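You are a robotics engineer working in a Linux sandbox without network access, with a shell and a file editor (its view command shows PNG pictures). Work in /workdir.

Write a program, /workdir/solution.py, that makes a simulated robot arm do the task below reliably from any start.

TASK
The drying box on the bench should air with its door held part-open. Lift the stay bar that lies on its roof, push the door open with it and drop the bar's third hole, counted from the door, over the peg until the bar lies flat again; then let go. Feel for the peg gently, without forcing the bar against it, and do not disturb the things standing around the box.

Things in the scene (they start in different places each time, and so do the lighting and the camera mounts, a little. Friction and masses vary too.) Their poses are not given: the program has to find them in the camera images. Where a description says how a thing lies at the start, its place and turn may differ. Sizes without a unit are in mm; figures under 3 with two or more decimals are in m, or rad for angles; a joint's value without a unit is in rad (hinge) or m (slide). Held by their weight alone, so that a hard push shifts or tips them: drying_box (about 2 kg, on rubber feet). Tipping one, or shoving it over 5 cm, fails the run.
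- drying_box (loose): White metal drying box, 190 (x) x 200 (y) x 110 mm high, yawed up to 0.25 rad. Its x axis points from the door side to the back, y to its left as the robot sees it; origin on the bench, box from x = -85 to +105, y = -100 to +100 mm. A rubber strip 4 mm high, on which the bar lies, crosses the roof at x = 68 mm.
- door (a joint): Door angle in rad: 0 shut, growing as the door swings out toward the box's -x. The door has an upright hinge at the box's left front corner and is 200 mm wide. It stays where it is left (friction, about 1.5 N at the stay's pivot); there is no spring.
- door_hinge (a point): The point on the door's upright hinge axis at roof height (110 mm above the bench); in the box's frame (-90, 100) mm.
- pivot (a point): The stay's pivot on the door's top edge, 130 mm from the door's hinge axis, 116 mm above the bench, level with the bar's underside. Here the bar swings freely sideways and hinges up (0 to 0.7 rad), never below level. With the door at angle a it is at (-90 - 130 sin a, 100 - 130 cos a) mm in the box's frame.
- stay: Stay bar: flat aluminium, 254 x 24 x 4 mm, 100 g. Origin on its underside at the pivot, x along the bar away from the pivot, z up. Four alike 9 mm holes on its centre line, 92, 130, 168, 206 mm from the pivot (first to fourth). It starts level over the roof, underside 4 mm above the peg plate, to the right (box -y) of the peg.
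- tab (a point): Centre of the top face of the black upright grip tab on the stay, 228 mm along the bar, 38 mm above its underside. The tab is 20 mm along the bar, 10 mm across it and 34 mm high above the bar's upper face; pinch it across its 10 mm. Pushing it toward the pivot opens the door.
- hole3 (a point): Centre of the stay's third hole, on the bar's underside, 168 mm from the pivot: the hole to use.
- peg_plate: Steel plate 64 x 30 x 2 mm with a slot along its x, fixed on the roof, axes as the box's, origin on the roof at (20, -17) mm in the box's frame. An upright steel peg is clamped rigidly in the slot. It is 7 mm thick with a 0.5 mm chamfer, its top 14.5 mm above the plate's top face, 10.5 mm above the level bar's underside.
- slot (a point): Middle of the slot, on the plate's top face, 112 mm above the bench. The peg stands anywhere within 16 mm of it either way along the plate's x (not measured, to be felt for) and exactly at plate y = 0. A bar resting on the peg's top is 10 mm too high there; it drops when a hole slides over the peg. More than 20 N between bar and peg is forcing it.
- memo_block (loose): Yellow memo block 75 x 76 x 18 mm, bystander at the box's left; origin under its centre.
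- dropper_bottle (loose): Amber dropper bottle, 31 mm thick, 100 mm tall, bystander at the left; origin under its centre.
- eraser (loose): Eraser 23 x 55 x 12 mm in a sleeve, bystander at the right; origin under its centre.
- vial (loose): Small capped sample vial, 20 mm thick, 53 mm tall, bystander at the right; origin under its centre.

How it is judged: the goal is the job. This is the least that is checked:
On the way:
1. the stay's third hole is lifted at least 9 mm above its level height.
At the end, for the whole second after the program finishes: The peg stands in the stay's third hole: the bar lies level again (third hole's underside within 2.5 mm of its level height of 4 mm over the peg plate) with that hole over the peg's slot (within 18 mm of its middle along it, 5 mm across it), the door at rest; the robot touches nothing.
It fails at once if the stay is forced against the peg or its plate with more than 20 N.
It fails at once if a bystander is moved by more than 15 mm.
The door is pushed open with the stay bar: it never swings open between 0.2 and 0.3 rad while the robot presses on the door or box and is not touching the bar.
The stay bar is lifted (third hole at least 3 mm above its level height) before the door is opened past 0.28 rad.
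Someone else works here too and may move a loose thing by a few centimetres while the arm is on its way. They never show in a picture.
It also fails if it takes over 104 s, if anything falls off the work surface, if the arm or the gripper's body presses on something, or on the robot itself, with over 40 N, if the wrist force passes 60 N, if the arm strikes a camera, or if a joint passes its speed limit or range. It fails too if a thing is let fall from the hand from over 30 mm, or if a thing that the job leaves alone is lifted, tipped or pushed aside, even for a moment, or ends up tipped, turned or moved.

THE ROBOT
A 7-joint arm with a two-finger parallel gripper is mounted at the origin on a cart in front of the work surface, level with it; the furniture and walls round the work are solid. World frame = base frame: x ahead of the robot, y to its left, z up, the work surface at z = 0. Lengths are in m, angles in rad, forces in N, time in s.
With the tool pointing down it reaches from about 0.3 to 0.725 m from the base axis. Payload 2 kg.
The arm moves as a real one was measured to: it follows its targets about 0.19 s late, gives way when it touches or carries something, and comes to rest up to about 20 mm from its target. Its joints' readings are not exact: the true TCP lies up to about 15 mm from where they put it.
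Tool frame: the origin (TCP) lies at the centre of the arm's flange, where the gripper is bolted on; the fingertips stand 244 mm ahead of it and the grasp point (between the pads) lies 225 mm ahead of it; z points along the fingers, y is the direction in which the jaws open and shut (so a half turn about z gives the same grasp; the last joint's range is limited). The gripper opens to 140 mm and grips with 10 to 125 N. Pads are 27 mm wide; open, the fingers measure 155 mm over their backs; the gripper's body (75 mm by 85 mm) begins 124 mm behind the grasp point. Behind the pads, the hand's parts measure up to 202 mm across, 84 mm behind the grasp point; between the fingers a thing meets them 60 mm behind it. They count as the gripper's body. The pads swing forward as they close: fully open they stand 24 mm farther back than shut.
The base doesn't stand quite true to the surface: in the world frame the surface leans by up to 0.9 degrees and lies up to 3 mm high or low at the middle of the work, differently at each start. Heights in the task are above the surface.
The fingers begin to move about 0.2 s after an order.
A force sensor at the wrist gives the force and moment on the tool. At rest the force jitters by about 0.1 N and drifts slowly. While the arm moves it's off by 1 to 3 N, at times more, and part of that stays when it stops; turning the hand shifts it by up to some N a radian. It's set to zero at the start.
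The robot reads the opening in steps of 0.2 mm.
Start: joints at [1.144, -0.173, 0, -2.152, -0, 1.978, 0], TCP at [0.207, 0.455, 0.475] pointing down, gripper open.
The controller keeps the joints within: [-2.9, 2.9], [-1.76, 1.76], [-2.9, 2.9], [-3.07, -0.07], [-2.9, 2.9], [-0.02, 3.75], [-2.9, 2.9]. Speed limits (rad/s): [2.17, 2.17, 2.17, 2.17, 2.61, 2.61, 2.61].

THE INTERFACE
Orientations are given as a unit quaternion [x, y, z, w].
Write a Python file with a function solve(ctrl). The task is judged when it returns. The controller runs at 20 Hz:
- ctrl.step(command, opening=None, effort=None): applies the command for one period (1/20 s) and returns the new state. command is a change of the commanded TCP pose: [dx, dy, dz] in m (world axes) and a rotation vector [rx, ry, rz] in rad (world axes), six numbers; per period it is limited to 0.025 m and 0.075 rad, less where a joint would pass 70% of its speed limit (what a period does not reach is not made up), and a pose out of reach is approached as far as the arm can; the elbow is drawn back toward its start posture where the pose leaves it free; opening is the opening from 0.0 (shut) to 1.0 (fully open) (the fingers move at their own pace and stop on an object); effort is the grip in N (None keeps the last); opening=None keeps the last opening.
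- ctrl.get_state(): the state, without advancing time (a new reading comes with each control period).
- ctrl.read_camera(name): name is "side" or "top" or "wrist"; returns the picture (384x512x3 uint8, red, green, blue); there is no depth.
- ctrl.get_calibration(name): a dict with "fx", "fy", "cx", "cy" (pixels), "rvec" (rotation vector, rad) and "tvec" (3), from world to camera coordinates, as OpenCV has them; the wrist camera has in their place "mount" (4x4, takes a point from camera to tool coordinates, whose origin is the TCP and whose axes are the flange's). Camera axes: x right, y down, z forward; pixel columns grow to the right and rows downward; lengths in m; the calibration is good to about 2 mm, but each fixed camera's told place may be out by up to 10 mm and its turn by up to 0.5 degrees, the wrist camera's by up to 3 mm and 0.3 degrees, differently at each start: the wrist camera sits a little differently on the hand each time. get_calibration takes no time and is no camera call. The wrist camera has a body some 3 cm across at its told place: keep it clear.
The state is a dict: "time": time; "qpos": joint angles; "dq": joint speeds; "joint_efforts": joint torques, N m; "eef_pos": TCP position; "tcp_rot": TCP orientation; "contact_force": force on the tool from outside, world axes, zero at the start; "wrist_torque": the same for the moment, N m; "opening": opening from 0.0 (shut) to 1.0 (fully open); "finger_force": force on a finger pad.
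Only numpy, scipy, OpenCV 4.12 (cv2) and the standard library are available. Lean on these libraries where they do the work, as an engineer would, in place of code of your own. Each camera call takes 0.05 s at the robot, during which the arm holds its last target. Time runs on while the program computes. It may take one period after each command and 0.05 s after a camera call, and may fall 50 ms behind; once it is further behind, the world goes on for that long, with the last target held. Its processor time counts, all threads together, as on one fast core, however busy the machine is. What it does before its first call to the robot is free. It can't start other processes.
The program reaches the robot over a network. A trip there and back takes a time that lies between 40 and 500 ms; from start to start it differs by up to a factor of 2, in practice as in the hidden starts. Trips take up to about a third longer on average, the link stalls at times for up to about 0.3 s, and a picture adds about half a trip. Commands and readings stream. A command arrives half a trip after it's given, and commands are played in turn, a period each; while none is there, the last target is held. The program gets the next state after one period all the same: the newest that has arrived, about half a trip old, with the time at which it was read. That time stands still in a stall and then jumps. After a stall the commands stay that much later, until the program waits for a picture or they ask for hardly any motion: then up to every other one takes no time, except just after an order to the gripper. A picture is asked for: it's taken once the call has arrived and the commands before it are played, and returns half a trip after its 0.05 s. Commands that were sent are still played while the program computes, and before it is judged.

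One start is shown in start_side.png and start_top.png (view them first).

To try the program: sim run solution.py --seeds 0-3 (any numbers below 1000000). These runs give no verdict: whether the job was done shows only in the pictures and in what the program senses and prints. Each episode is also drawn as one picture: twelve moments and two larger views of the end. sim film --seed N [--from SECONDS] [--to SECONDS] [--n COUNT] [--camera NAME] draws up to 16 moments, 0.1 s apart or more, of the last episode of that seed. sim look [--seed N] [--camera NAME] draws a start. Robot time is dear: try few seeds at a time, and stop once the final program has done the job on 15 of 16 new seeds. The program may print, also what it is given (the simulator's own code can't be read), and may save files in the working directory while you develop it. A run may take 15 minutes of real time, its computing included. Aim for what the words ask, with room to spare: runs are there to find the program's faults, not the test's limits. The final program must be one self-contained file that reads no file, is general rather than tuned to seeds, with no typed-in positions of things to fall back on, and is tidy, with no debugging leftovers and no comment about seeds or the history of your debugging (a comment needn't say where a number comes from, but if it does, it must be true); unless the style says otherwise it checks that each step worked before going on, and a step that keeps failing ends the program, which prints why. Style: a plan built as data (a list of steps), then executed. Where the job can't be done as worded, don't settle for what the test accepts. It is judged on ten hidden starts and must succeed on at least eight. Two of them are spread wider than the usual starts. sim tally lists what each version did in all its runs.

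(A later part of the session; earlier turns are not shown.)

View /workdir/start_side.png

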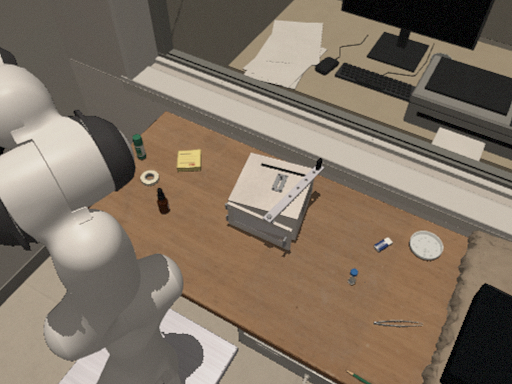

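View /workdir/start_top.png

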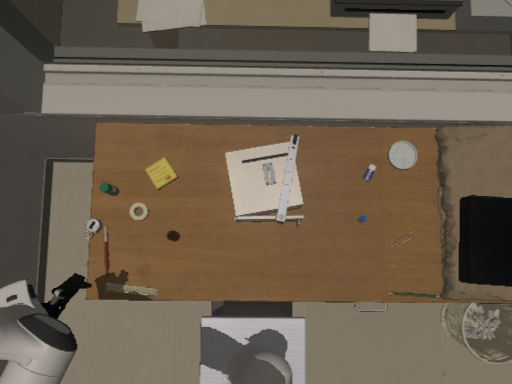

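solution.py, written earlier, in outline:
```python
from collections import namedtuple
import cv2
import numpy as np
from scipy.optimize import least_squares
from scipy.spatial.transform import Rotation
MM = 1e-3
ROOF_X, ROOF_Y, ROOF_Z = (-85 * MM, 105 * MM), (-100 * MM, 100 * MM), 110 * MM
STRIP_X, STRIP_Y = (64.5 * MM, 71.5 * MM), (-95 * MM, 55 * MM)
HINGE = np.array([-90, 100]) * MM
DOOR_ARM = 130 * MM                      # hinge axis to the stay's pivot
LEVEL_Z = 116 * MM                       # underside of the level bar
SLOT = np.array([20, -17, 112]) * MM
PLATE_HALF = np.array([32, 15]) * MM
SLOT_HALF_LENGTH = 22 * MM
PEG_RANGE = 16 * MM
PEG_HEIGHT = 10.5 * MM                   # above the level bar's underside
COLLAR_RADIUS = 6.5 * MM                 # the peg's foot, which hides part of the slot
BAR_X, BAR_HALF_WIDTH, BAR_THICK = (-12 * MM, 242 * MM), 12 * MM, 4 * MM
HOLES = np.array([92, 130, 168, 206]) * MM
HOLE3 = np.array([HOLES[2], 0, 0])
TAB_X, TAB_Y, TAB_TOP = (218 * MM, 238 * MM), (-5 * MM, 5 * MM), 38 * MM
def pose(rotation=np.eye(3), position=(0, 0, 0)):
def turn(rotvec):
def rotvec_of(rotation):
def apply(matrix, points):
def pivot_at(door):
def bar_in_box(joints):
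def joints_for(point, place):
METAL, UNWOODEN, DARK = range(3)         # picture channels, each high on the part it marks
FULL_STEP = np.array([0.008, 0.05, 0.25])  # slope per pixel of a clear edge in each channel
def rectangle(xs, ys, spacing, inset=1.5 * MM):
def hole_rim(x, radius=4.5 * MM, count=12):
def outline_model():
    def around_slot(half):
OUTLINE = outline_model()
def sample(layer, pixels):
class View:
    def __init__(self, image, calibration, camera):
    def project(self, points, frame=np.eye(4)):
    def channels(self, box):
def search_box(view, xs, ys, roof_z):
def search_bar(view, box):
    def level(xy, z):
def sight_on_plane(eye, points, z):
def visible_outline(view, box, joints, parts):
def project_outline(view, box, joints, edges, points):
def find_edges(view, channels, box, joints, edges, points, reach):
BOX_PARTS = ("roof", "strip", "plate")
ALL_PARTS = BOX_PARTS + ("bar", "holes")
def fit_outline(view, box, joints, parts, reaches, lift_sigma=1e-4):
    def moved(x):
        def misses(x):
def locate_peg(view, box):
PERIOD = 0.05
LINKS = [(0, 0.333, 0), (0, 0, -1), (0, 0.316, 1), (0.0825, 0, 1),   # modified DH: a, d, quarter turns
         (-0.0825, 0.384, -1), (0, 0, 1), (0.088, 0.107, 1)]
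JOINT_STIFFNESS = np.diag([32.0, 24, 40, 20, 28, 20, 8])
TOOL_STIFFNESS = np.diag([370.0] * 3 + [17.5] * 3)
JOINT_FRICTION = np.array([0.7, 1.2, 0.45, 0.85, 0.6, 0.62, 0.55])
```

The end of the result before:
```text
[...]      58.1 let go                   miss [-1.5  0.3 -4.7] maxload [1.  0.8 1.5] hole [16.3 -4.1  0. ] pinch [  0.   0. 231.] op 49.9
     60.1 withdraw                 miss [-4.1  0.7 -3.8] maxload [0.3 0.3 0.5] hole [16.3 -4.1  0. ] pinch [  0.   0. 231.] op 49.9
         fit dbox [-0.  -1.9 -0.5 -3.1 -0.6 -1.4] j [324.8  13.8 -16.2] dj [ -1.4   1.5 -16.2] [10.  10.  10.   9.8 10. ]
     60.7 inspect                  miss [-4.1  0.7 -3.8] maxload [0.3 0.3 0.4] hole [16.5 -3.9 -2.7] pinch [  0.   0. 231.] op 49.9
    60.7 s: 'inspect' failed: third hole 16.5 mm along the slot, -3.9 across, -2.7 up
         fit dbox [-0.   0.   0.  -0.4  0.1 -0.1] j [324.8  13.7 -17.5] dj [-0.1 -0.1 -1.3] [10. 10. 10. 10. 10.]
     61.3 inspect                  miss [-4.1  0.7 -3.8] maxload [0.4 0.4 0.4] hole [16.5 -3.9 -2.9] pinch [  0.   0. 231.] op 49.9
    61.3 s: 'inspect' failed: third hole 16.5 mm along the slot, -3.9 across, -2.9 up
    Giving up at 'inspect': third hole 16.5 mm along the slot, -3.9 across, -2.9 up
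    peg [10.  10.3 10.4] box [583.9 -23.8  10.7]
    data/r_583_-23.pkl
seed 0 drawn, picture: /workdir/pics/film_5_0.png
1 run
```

View /workdir/pics/film_5_0.png

```bash
cd /workdir; cat > show.py <<'E'
import pickle,sys
from solution import *
np.set_printoptions(linewidth=220,suppress=True,precision=1)
cal,log,pics=pickle.load(open(sys.argv[1],'rb'))
t0,t1,k=map(float,sys.argv[2:5])
for n,s,load,miss,trim,boost,hole in [l for l in log if t0<=l[1]['time']<=t1][::int(k)]:
    Rm=Rotation.from_quat(s['tcp_rot']).as_matrix()
    print('%.2f'%s['time'],n[:6],'hole',hole*1e3,'F',load,'miss',miss*1e3,'trim',trim*1e3,'M',s['wrist_torque']*10,'zax',Rm[:2,2]*1e3,'op %.1f'%(s['opening']*140), round(s['finger_force']))
ov=[]
for n,im,cam,b0,j0,(box,j,seen) in pics:
    v=View(im,cal,cam); k=3
    o=cv2.resize(im[...,::-1],None,fx=k,fy=k,interpolation=cv2.INTER_CUBIC)
    e,p=visible_outline(v,box,j,ALL_PARTS)
    for u in project_outline(v,box,j,e,p): cv2.circle(o,tuple(int(t) for t in np.round((u+.5)*k-.5)),1,(0,0,255),-1)
    o=o[:800,600:1100].copy(); cv2.putText(o,n,(5,20),0,.7,(255,0,0),2); ov.append(o)
ov=ov[-8:]; ov+=[ov[0]*0]*(8-len(ov))
cv2.imwrite('m.png',np.vstack([np.hstack(ov[:4]),np.hstack(ov[4:])]))
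E
python3 show.py data/r_583_-23.pkl 17 58 8
```

View /workdir/m.png

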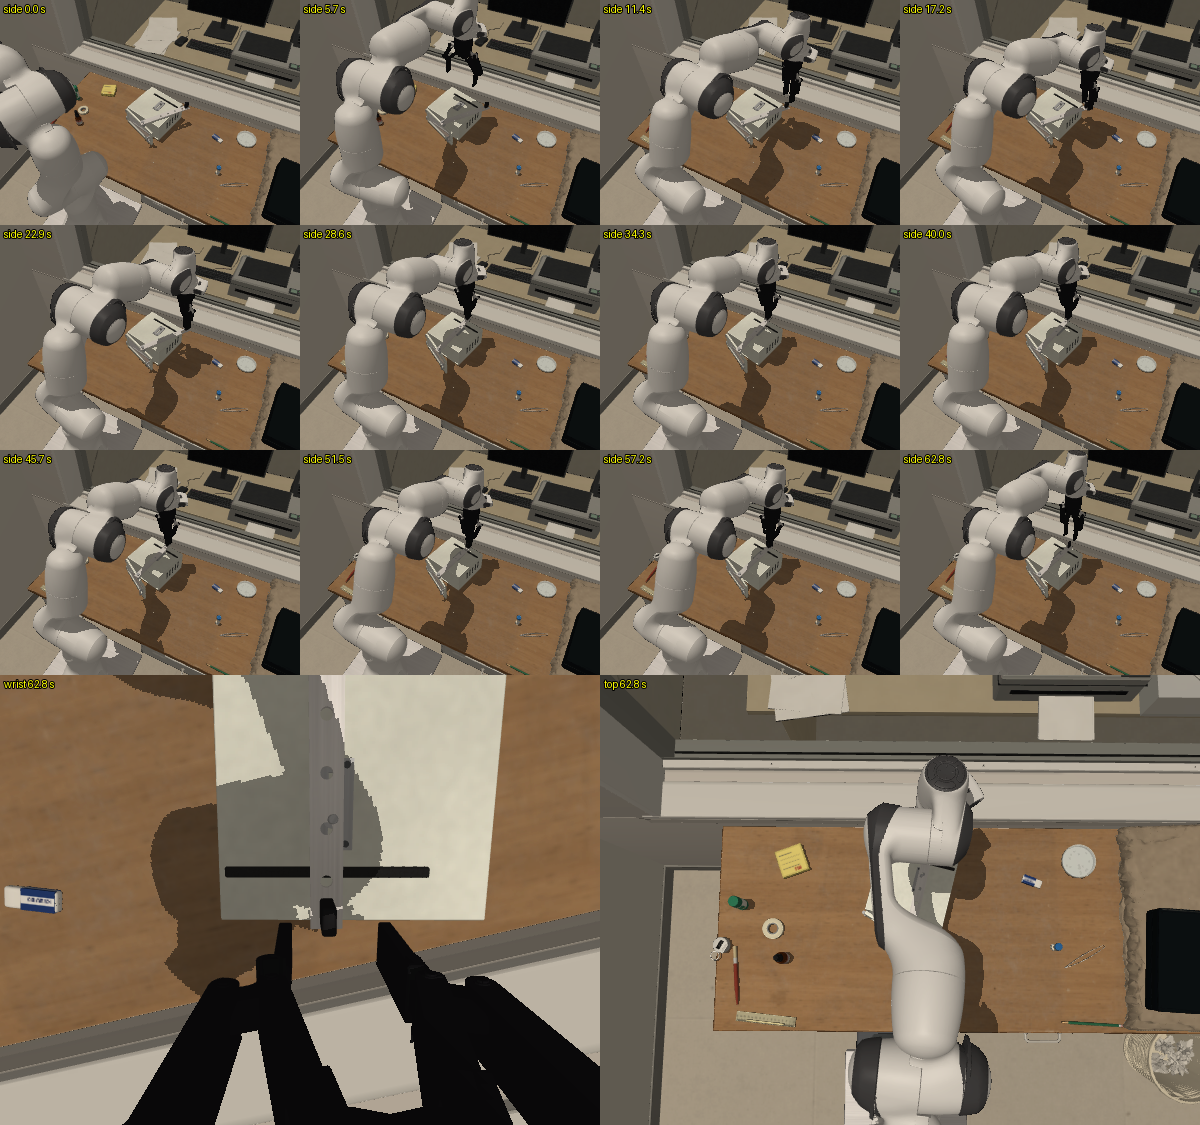

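```text
17.23 stradd hole [0. 0. 0.] F [-0.1 -0.   0.2] miss [-0.1 -0.2  0.1] trim [-0.1 -2.2  3.8] M [-0.3  0.7 -0.4] zax [ 18.5 -30.9] op 49.9 0
17.62 pinch  hole [0. 0. 0.] F [-0.1 -0.1  0.1] miss [-0.1 -0.3  0.1] trim [-0.1 -2.2  3.8] M [-0.3  0.7 -0.3] zax [ 18.5 -30.9] op 47.7 0
18.02 pinch  hole [0. 0. 0.] F [-0.1  0.2  0.2] miss [-0.4 -0.5 -0.1] trim [-0.1 -2.2  3.8] M [ 1.3  0.3 -0.7] zax [ 18.9 -30.7] op 8.2 33
18.85 pinch  hole [ 17.1 -86.7   0.8] F [-0.   0.2  0.2] miss [-0.4 -0.5 -0.1] trim [-0.1 -2.2  3.8] M [ 1.2  0.4 -0.7] zax [ 19.  -30.5] op 8.2 33
19.26 lift t hole [ 16.2 -87.4   1. ] F [-0.6  0.6 -0.2] miss [-0.9  0.6  6. ] trim [-0.1 -2.2  3.8] M [ 4.8  3.4 -1. ] zax [ 19.  -30.2] op 8.2 33
19.66 lift t hole [ 16.2 -87.7   3.2] F [-0.7  1.  -0.8] miss [-1.9  2.7 15.2] trim [-0.1 -2.2  3.8] M [ 5.6  3.7 -0.7] zax [ 26.9 -42.6] op 8.2 33
20.05 lift t hole [ 15.8 -88.   12.8] F [-1.   0.7 -0.6] miss [-0.8  2.8  8.3] trim [-0.1 -2.2  3.8] M [ 6.1  3.8 -0.6] zax [ 67.  -80.8] op 8.2 33
20.43 lift t hole [ 15.4 -87.8  17.9] F [-0.4  0.1 -0.3] miss [0.3 1.7 1.4] trim [-0.1 -2.2  3.8] M [ 4.6  2.5 -0.7] zax [ 91.2 -98.7] op 8.2 33
20.82 lift t hole [ 15.4 -87.8  18. ] F [ 0.3 -0.4 -0.2] miss [0.3 1.6 1.3] trim [-0.  -2.1  4. ] M [ 3.9  2.3 -0.7] zax [ 93.3 -99.1] op 8.2 33
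21.26 lift t hole [ 15.4 -87.8  18. ] F [ 0.3 -0.4 -0.2] miss [0.3 1.6 1.3] trim [ 0.1 -1.3  4.6] M [ 3.9  2.3 -0.7] zax [ 93.3 -99. ] op 8.2 33
21.64 lift t hole [ 15.3 -87.8  18. ] F [ 0.3 -0.3 -0.2] miss [0.3 1.6 1.3] trim [ 0.2 -0.6  5.2] M [ 3.3  1.9 -0.6] zax [ 93.3 -99. ] op 8.2 33
22.04 push t hole [ 15.4 -87.6  18.1] F [-0. -0. -0.] miss [-0.2  1.5  1.2] trim [ 0.3 -0.1  5.6] M [ 2.3  1.4 -0.3] zax [ 93.5 -99.1] op 8.2 33
22.44 push t hole [ 15.5 -87.3  18.5] F [-0.4  0.2 -0.3] miss [-8.1  4.5  0.4] trim [ 0.3 -0.1  5.6] M [ 2.6  2.5 -0. ] zax [ 94.4 -99.2] op 8.2 33
22.82 push t hole [ 15.2 -87.2  19.6] F [ 0.7 -0.3 -0.5] miss [-15.9   8.2  -1.3] trim [ 0.3 -0.1  5.6] M [-1.2 -2.6 -0. ] zax [  97.6 -100. ] op 8.2 33
23.26 push t hole [  7.2 -86.3  20.7] F [ 0.5 -0.9  0.2] miss [-8.8  5.8 -2.6] trim [ 0.3 -0.1  5.6] M [-1.4 -2.1 -0.2] zax [ 103.8 -105.6] op 8.2 33
23.65 push t hole [  2.4 -85.3  20.6] F [ 0.7 -0.9  0.2] miss [-4.4  3.7 -2.4] trim [ 0.3 -0.1  5.6] M [-0.7 -1.6 -0.4] zax [ 103.4 -105.5] op 8.2 33
24.06 push t hole [  2.2 -85.3  20.5] F [ 0.6 -1.   0.3] miss [-4.2  3.6 -2.2] trim [-1.3  1.3  4.7] M [-0.6 -1.6 -0.4] zax [ 103.4 -105.4] op 8.2 33
24.46 push t hole [  0.7 -84.9  20.3] F [ 0.7 -1.2  0.5] miss [-3.   2.9 -1.8] trim [-3.   2.8  3.8] M [-0.5 -1.2 -0.3] zax [ 103.2 -105.1] op 8.2 33
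24.84 swing  hole [ -0.9 -84.2  20. ] F [-0.1  0.2  0.1] miss [-0.9  2.7 -1.4] trim [-3.7  3.4  3.4] M [-0.7 -0.8 -0.1] zax [ 103.  -104.6] op 8.2 33
25.24 swing  hole [ -2.9 -83.4  19.7] F [-0.1  0.   0.1] miss [ 6.2  7.6 -1.3] trim [-3.7  3.4  3.4] M [-0.6 -0.3  0.1] zax [ 102.6 -103.9] op 8.2 33
25.64 swing  hole [ -3.4 -80.4  19.7] F [-0.4 -0.6  0.2] miss [14.9 16.  -2. ] trim [-3.7  3.4  3.4] M [-3.3  1.1  1.5] zax [ 103.3 -103.1] op 8.2 33
26.02 swing  hole [ -0.9 -72.1  19.7] F [-0.6  0.3  0.6] miss [19.6 23.3 -2.7] trim [-3.7  3.4  3.4] M [1.1 1.7 0.2] zax [107.7 -99.5] op 8.2 33
26.46 swing  hole [  4.7 -57.6  18.9] F [-1.   0.9  0.7] miss [17.7 26.  -2.3] trim [-3.7  3.4  3.4] M [3.2 5.6 0.2] zax [114.9 -91.9] op 8.2 34
26.84 swing  hole [  8.7 -42.7  18.8] F [-0.9  1.1  0.4] miss [15.3 27.2 -2.8] trim [-3.7  3.4  3.4] M [2.1 2.9 0. ] zax [115.5 -81.5] op 8.2 33
27.25 swing  hole [ 11.6 -26.2  18.1] F [-0.4  1.4  0.3] miss [10.6 22.4 -2.3] trim [-3.7  3.4  3.4] M [2.2 2.9 0.2] zax [116.1 -70.2] op 8.2 33
27.66 swing  hole [ 12.9 -12.   17.6] F [-0.4  2.1  0.5] miss [ 6.4 13.4 -1.8] trim [-3.7  3.4  3.4] M [2.4 3.4 0.1] zax [116.3 -60.8] op 8.2 33
28.05 swing  hole [13.1 -2.7 17.2] F [-0.6  2.3  0.7] miss [ 3.3  3.2 -0.9] trim [-3.7  3.4  3.4] M [3.2 5.  0. ] zax [117.  -55.6] op 8.2 34
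28.42 swing  hole [13.   1.1 17.1] F [-0.6  2.5  1. ] miss [ 2.  -1.8 -0.7] trim [-3.7  3.4  3.4] M [3.3 5.4 0. ] zax [117.7 -54.4] op 8.2 34
28.84 swing  hole [13.   1.5 17.1] F [-0.4  2.6  0.8] miss [ 1.9 -2.3 -0.7] trim [-3.1  2.8  3.2] M [ 3.5  5.4 -0.1] zax [117.8 -54.3] op 8.2 34
29.26 swing  hole [13.   0.8 17. ] F [-0.6  2.7  0.7] miss [ 2.1 -1.3 -0.6] trim [-2.3  2.   2.9] M [ 4.1  5.9 -0.3] zax [117.2 -53.5] op 8.2 34
29.64 swing  hole [13.1  0.4 16.5] F [-0.9  2.9  0.7] miss [ 2.1 -0.8 -0. ] trim [-1.4  1.5  2.8] M [ 4.7  6.9 -0.8] zax [115.9 -51.8] op 8.2 34
30.05 swing  hole [13.1  0.3 16.3] F [-0.9  3.2  0.5] miss [ 2.  -0.6  0.3] trim [-0.5  1.2  2.9] M [ 5.   6.8 -0.7] zax [113.  -52.6] op 8.2 34
30.46 swing  hole [13.2  0.2 16.1] F [-1.   3.1  0.6] miss [ 2.  -0.6  0.6] trim [0.4 0.9 3. ] M [ 5.1  6.8 -0.6] zax [110.1 -53.2] op 8.2 34
30.84 swing  hole [13.2  0.2 16.1] F [-1.3  3.1  0.6] miss [ 1.9 -0.5  0.6] trim [1.3 0.7 3.3] M [ 5.2  7.4 -0.5] zax [108.2 -53.4] op 8.2 34
31.24 swing  hole [13.2  0.2 16. ] F [-1.7  3.2  0.6] miss [ 1.9 -0.5  0.7] trim [1.8 0.5 3.5] M [ 5.3  8.1 -0.4] zax [106.4 -53.4] op 8.2 34
32.22 rest t hole [13.  -0.5 11.7] F [-0.2  0.  -0. ] miss [2.1 0.2 1.5] trim [1.8 0.5 3.5] M [ 5.4  8.8 -0.2] zax [104.4 -53.4] op 8.2 34
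32.62 rest t hole [13.7  0.2 11.5] F [-1.  -0.4 -1.3] miss [ 1.2 -0.3  2. ] trim [1.8 0.5 3.5] M [ 0.1  5.6 -0.4] zax [ 89.1 -31.7] op 8.2 33
33.01 rest t hole [13.8  0.2 11.5] F [-1.  -0.6 -1.4] miss [ 1.2 -0.4  2. ] trim [1.8 0.5 3.5] M [ 0.3  5.2 -0.4] zax [ 89.2 -31.6] op 8.2 33
33.43 rest t hole [13.8  0.2 11.5] F [-0.9 -0.6 -1.4] miss [ 1.2 -0.4  2. ] trim [2.2 0.4 4.2] M [ 0.3  5.2 -0.5] zax [ 89.2 -31.6] op 8.2 33
33.83 rest t hole [13.8  0.2 11.6] F [-1.  -0.4 -1.7] miss [ 1.1 -0.3  1.9] trim [2.8 0.2 5.1] M [ 0.6  5.6 -0.1] zax [ 89.3 -31.6] op 8.2 33
34.23 rest t hole [13.9  0.2 11.7] F [-1.  -0.4 -2.3] miss [ 1.  -0.3  1.8] trim [3.2 0.1 5.9] M [ 0.8  5.2 -0.1] zax [ 89.5 -31.6] op 8.2 33
34.63 rest t hole [14.3  0.1 11.7] F [-0.9 -0.4 -2.7] miss [ 0.7 -0.2  1.7] trim [ 3.6 -0.1  6.7] M [0.7 4.8 0.1] zax [ 89.3 -31.7] op 8.2 33
35.02 rest t hole [14.6 -0.  11.8] F [-0.6 -0.4 -3.2] miss [0.4 0.  1.6] trim [ 3.9 -0.1  7.5] M [ 0.7  4.2 -0. ] zax [ 89.2 -31.8] op 8.2 33
35.43 rest t hole [14.7 -0.1 12. ] F [-0.5 -0.4 -3.6] miss [0.4 0.1 1.4] trim [ 4.1 -0.1  8.2] M [ 0.8  4.2 -0. ] zax [ 89.2 -31.9] op 8.2 33
35.83 rest t hole [14.9 -0.2 12.3] F [-0.7 -0.5 -3.8] miss [ 0.4  0.2 -1.7] trim [ 4.3 -0.   8.4] M [0.5 4.3 0.1] zax [ 89.2 -31.9] op 8.2 33
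36.23 rest t hole [15.5 -0.3 11.7] F [-0.7 -0.4 -2.3] miss [-0.   0.4 -5.1] trim [4.4 0.1 8.4] M [0.5 5.3 0.4] zax [ 87.2 -31.9] op 8.2 33
36.63 rest t hole [15.4 -0.3 11.6] F [-0.5 -0.4 -1. ] miss [-0.   0.4 -8. ] trim [4.4 0.2 8.4] M [0.4 4.5 0.3] zax [ 87. -32.] op 8.2 33
37.02 rest t hole [15.4 -0.3 11.6] F [-0.3 -0.3 -0.2] miss [  0.    0.3 -10.3] trim [4.4 0.4 8.4] M [0.2 3.9 0.2] zax [ 86.8 -32. ] op 8.2 33
37.41 rest t hole [15.3 -0.3 11.5] F [-0.1 -0.4  0.8] miss [  0.1   0.3 -12. ] trim [4.4 0.5 8.4] M [0.1 3.3 0.2] zax [ 86.6 -32.1] op 8.2 34
37.83 rest t hole [15.3 -0.2 11.4] F [-0.1 -0.6  1.6] miss [  0.1   0.3 -13. ] trim [4.5 0.7 8.4] M [-0.2  2.7  0.1] zax [ 86.5 -32.1] op 8.2 34
38.23 rest t hole [15.3 -0.2 11.4] F [-0.1 -0.7  2.4] miss [  0.1   0.3 -13.6] trim [4.5 0.8 8.4] M [-0.3  2.4  0.1] zax [ 86.4 -32.2] op 8.2 34
38.97 feel f hole [15.6  0.1 11.3] F [ 0.2 -0.7  2.6] miss [ -0.2  -0.1 -13.7] trim [4.5 0.9 8.4] M [-0.5  2.2  0.1] zax [ 86.4 -32.3] op 8.2 34
39.41 feel f hole [15.6  0.  11.3] F [ 0.1 -0.6  2.7] miss [ -1.8   0.2 -13.9] trim [4.5 0.8 8.4] M [0.1 2.2 0.1] zax [ 86.4 -32.3] op 8.2 34
39.81 feel f hole [15.7  0.  11.3] F [-0.3 -0.5  2.9] miss [ -3.4   0.4 -14.1] trim [4.5 0.6 8.4] M [0.5 4.5 0.2] zax [ 86.6 -32.3] op 8.2 34
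40.21 feel f hole [15.7  0.  11.2] F [-1.  -0.3  4.2] miss [ -5.    0.6 -13.6] trim [4.4 0.3 8.4] M [1.  6.  0.1] zax [ 86.8 -32.4] op 8.2 34
40.61 feel f hole [15.7  0.  11.3] F [-0.6 -0.1  4.2] miss [ -6.6   0.8 -12.8] trim [ 4.3 -0.   8.4] M [1.4 4.4 0.2] zax [ 88.1 -32.7] op 8.2 34
40.98 feel f hole [15.6  0.  11.3] F [0.  0.1 3.7] miss [ -8.2   1.  -12.2] trim [ 4.2 -0.5  8.4] M [1.8 2.8 0.3] zax [ 90.3 -33.2] op 8.2 34
41.41 feel f hole [15.6  0.  11.4] F [0.9 0.  3.2] miss [ -9.7   1.2 -12. ] trim [ 4.  -1.   8.4] M [1.4 0.9 1.3] zax [ 93.3 -33.9] op 8.2 34
41.80 feel f hole [15.6 -0.5 11.4] F [ 1.6 -0.2  2.8] miss [-11.1   2.1 -12. ] trim [ 3.9 -1.5  8.4] M [ 0.5 -0.6  1.3] zax [ 96.1 -34.6] op 8.2 34
42.21 feel f hole [15.5 -1.3 11.5] F [ 2.4 -0.6  2.4] miss [-12.4   3.2 -12.3] trim [ 3.8 -1.8  8.4] M [-0.7 -1.9  1.4] zax [ 98.9 -35.3] op 8.2 34
42.58 feel f hole [15.  -1.8 11.4] F [ 2.7 -1.3  2.6] miss [-13.4   4.  -12.7] trim [ 3.9 -1.7  8.4] M [-2.  -2.6  1.3] zax [100.6 -35.7] op 8.2 34
43.00 feel f hole [14.  -2.3 11.4] F [ 3.1 -1.5  2.7] miss [-13.8   4.6 -12.8] trim [ 3.9 -1.5  8.4] M [-3.2 -2.9  1.3] zax [101.5 -36.1] op 8.2 34
43.38 feel f hole [12.5 -2.4 11.2] F [ 3.  -1.7  2.7] miss [-13.9   4.7 -12.7] trim [ 4.  -1.1  8.4] M [-3.8 -2.6  1.4] zax [100.8 -36.2] op 8.2 34
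43.79 feel f hole [10.2 -2.3 10.8] F [ 2.6 -1.8  2.6] miss [-13.3   4.4 -12.4] trim [ 4.1 -0.7  8.4] M [-4.  -1.8  1.5] zax [ 98.6 -36. ] op 8.2 34
44.17 feel f hole [ 8.5 -0.8  9.5] F [ 4.  -1.7  0.9] miss [-13.7   2.4 -11.3] trim [ 4.2 -0.6  8.4] M [-3.1 -5.   2.7] zax [ 98.2 -35.6] op 8.2 34
44.61 feel f hole [ 8.5 -0.9  9.4] F [ 4.1 -1.7  0.8] miss [-15.3   2.6 -12.6] trim [ 4.  -1.2  8.4] M [-2.1 -5.   3.2] zax [ 98.2 -35.7] op 8.2 34
45.01 feel f hole [ 8.4 -1.   9.3] F [ 4.6 -1.5  1. ] miss [-16.8   2.8 -13.8] trim [ 3.8 -1.8  8.4] M [-1.6 -7.8  3.7] zax [ 97.9 -35.7] op 8.2 34
45.40 feel f hole [ 8.2 -1.1  9.2] F [ 5.5 -1.5  1.3] miss [  0.4   1.4 -14.9] trim [ 3.7 -2.4  8.4] M [ -1.2 -11.1   4.3] zax [ 97.6 -35.8] op 8.2 34
45.79 feel f hole [ 8.6 -1.2  8.9] F [ 4.2 -1.   1.3] miss [  0.    1.6 -15.6] trim [ 3.7 -2.4  8.4] M [ 2.8 -0.6  3.3] zax [ 95.8 -35.8] op 8.2 34
46.18 seat t hole [ 9.3 -1.   2.7] F [1.6 0.2 0.8] miss [-0.3 -0.1 -8.5] trim [ 3.7 -2.4  8.4] M [ 5.   4.3 -0.1] zax [ 75.4 -34.6] op 8.2 34
46.58 seat t hole [ 9.2 -1.   0.8] F [ 1.2 -0.4 -1.2] miss [-0.2 -0.1 -7.7] trim [ 3.7 -2.4  8.4] M [1.4 1.2 0.6] zax [ 48.7 -29.4] op 8.2 33
46.99 seat t hole [ 9.2 -1.1 -1.8] F [ 0.1 -0.1 -1.2] miss [-0.1  0.1 -6.9] trim [ 3.7 -2.4  8.4] M [1.1 1.8 0.2] zax [ 29.3 -20.8] op 8.2 33
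47.38 seat t hole [ 9.4 -1.2 -3.4] F [-0.5  0.1 -1. ] miss [-0.3  0.2 -7.5] trim [ 3.7 -2.4  8.4] M [0.9 2.4 0.5] zax [ 11.4 -19. ] op 8.2 33
47.77 seat t hole [ 9.7 -1.4 -4.1] F [-0.8 -0.3 -0.5] miss [-0.5  0.5 -8.9] trim [ 3.7 -2.4  8.4] M [1.1 1.7 0.5] zax [  6.5 -18.9] op 8.2 33
48.21 seat t hole [ 9.6 -1.4 -5. ] F [-0.3 -0.4 -0.2] miss [-0.4  0.5 -9.8] trim [ 3.7 -2.4  8.4] M [0.9 0.6 0.5] zax [  0.8 -18.5] op 8.2 34
48.60 seat t hole [ 9.6 -1.5 -5.1] F [-0.2 -0.3  0. ] miss [ -0.3   0.6 -11.7] trim [ 3.7 -2.4  8.4] M [1.  0.5 0.6] zax [  0.7 -18.2] op 8.2 34
49.00 seat t hole [ 9.5 -1.5 -5.6] F [ 0.8 -0.2  0.8] miss [ -0.2   0.6 -12.7] trim [ 3.7 -2.4  8.4] M [ 0.9 -1.6  0.8] zax [ -0.1 -17.3] op 8.2 34
49.38 seat t hole [ 9.6 -1.5 -6.9] F [-0.4 -0.1  1.8] miss [ -0.3   0.6 -12.1] trim [ 3.7 -2.4  8.4] M [1.1 3.2 0.7] zax [ -5.1 -16.9] op 8.2 34
49.80 seat t hole [10.1 -2.1 -7.9] F [-0.7 -0.5  1.9] miss [ -0.7   1.4 -11.5] trim [ 3.7 -2.4  8.4] M [0.2 3.1 0.8] zax [-13.7 -16. ] op 8.2 34
50.21 seat t hole [11.3 -2.5 -8.4] F [-0.6 -0.6  1.9] miss [ -1.7   2.1 -11.5] trim [ 3.7 -2.4  8.4] M [-0.5  2.1  0.8] zax [-18.4 -13.1] op 8.2 34
50.57 seat t hole [11.3 -2.5 -8.4] F [-0.4 -0.6  1.9] miss [ -1.7   2.1 -12.2] trim [ 3.7 -2.4  8.4] M [-0.5  1.6  0.8] zax [-18.8 -13.1] op 8.2 34
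51.01 seat t hole [11.3 -2.5 -8.4] F [-0.5 -0.6  1.9] miss [ -1.7   2.1 -12.9] trim [ 3.7 -2.4  8.4] M [-0.5  1.6  0.8] zax [-18.8 -13.1] op 8.2 34
51.37 seat t hole [11.3 -2.5 -8.4] F [-0.3 -0.6  1.8] miss [ -1.7   2.1 -13.7] trim [ 3.7 -2.4  8.4] M [-0.6  1.3  0.8] zax [-18.8 -13.1] op 8.2 34
51.77 seat t hole [11.2 -2.5 -8.4] F [-0.2 -0.7  1.9] miss [ -1.6   2.1 -14.4] trim [ 3.7 -2.4  8.4] M [-0.7  0.3  0.8] zax [-18.9 -13.1] op 8.2 34
52.21 seat t hole [11.2 -2.5 -8.4] F [ 0.1 -0.7  1.8] miss [ -1.6   2.1 -15.1] trim [ 3.7 -2.4  8.4] M [-0.8 -0.7  0.7] zax [-19.  -13.1] op 8.2 34
52.61 seat t hole [11.2 -2.5 -8.4] F [ 0.5 -0.9  1.9] miss [ -1.6   2.1 -15.8] trim [ 3.7 -2.4  8.4] M [-1.1 -1.7  0.7] zax [-19.  -13.1] op 8.2 34
53.00 seat t hole [11.2 -2.5 -8.5] F [ 0.7 -0.9  1.9] miss [ -1.5   2.1 -16.5] trim [ 3.7 -2.4  8.4] M [-1.3 -2.6  0.7] zax [-19.1 -13.1] op 8.2 34
53.41 seat t hole [11.1 -2.5 -8.5] F [ 1.  -0.9  1.9] miss [ -1.5   2.1 -17.2] trim [ 3.7 -2.4  8.4] M [-1.5 -3.4  0.7] zax [-19.1 -13.1] op 8.2 34
53.80 seat t hole [11.1 -2.5 -8.5] F [ 1.2 -1.   2. ] miss [ -1.5   2.1 -17.8] trim [ 3.7 -2.4  8.4] M [-1.7 -4.3  0.7] zax [-19.2 -13.1] op 8.2 34
54.20 seat t hole [11.1 -2.5 -8.5] F [ 1.6 -1.1  2. ] miss [ -1.4   2.1 -18.4] trim [ 3.7 -2.4  8.4] M [-1.8 -5.2  0.7] zax [-19.2 -13. ] op 8.2 34
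54.61 seat t hole [11.  -2.5 -8.5] F [ 1.8 -1.1  2.1] miss [ -1.4   2.1 -19. ] trim [ 3.7 -2.4  8.4] M [-2.  -5.9  0.6] zax [-19.3 -13. ] op 8.2 34
54.99 seat t hole [11.  -2.5 -8.5] F [ 2.  -1.1  2.1] miss [ -1.4   2.1 -19.5] trim [ 3.7 -2.4  8.4] M [-2.1 -6.6  0.7] zax [-19.3 -13. ] op 8.2 34
55.40 seat t hole [10.9 -2.7 -9. ] F [ 2.2 -1.   2.5] miss [  0.2   0.3 -19.4] trim [ 3.7 -2.4  8.4] M [-1.6 -7.5  0.3] zax [-20.2 -13. ] op 8.2 34
55.79 seat t hole [ 11.6  -3.7 -11.1] F [-0.5 -0.6  4.7] miss [ -0.1   1.6 -16.2] trim [ 3.7 -2.4  8.4] M [0.9 5.3 0.3] zax [-23.9 -11.7] op 8.2 34
56.19 seat t hole [ 13.4  -3.9 -12. ] F [-1.  -0.9  4. ] miss [ -1.9   2.1 -14.2] trim [ 3.7 -2.4  8.4] M [-0.9  4.   1.5] zax [-35.9  -9.9] op 8.2 34
56.56 seat t hole [ 14.   -4.  -11.4] F [-0.6 -1.1  3.5] miss [ 0.  0. -0.] trim [ 3.7 -2.4  8.4] M [-1.5  1.1  1.5] zax [-37.   -9.8] op 8.2 34
57.01 seat t hole [16.2 -4.1 -7.9] F [-1.5 -0.9  0.5] miss [-1.6  0.3 -4.8] trim [ 3.7 -2.4  8.4] M [-1.   2.5  2.2] zax [-29.6 -10.5] op 8.2 33
57.38 let go hole [0. 0. 0.] F [-0.4 -0.7 -1.3] miss [-1.5  0.3 -4.7] trim [ 3.7 -2.4  8.4] M [-1.3 -0.7  2.2] zax [-29.8 -10.5] op 8.2 34
57.78 let go hole [0. 0. 0.] F [ 0.7 -0.5 -1.2] miss [-1.5  0.3 -4.7] trim [ 3.7 -2.4  8.4] M [-0.5 -0.8 -0.3] zax [-29.8 -10.5] op 43.1 0
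```

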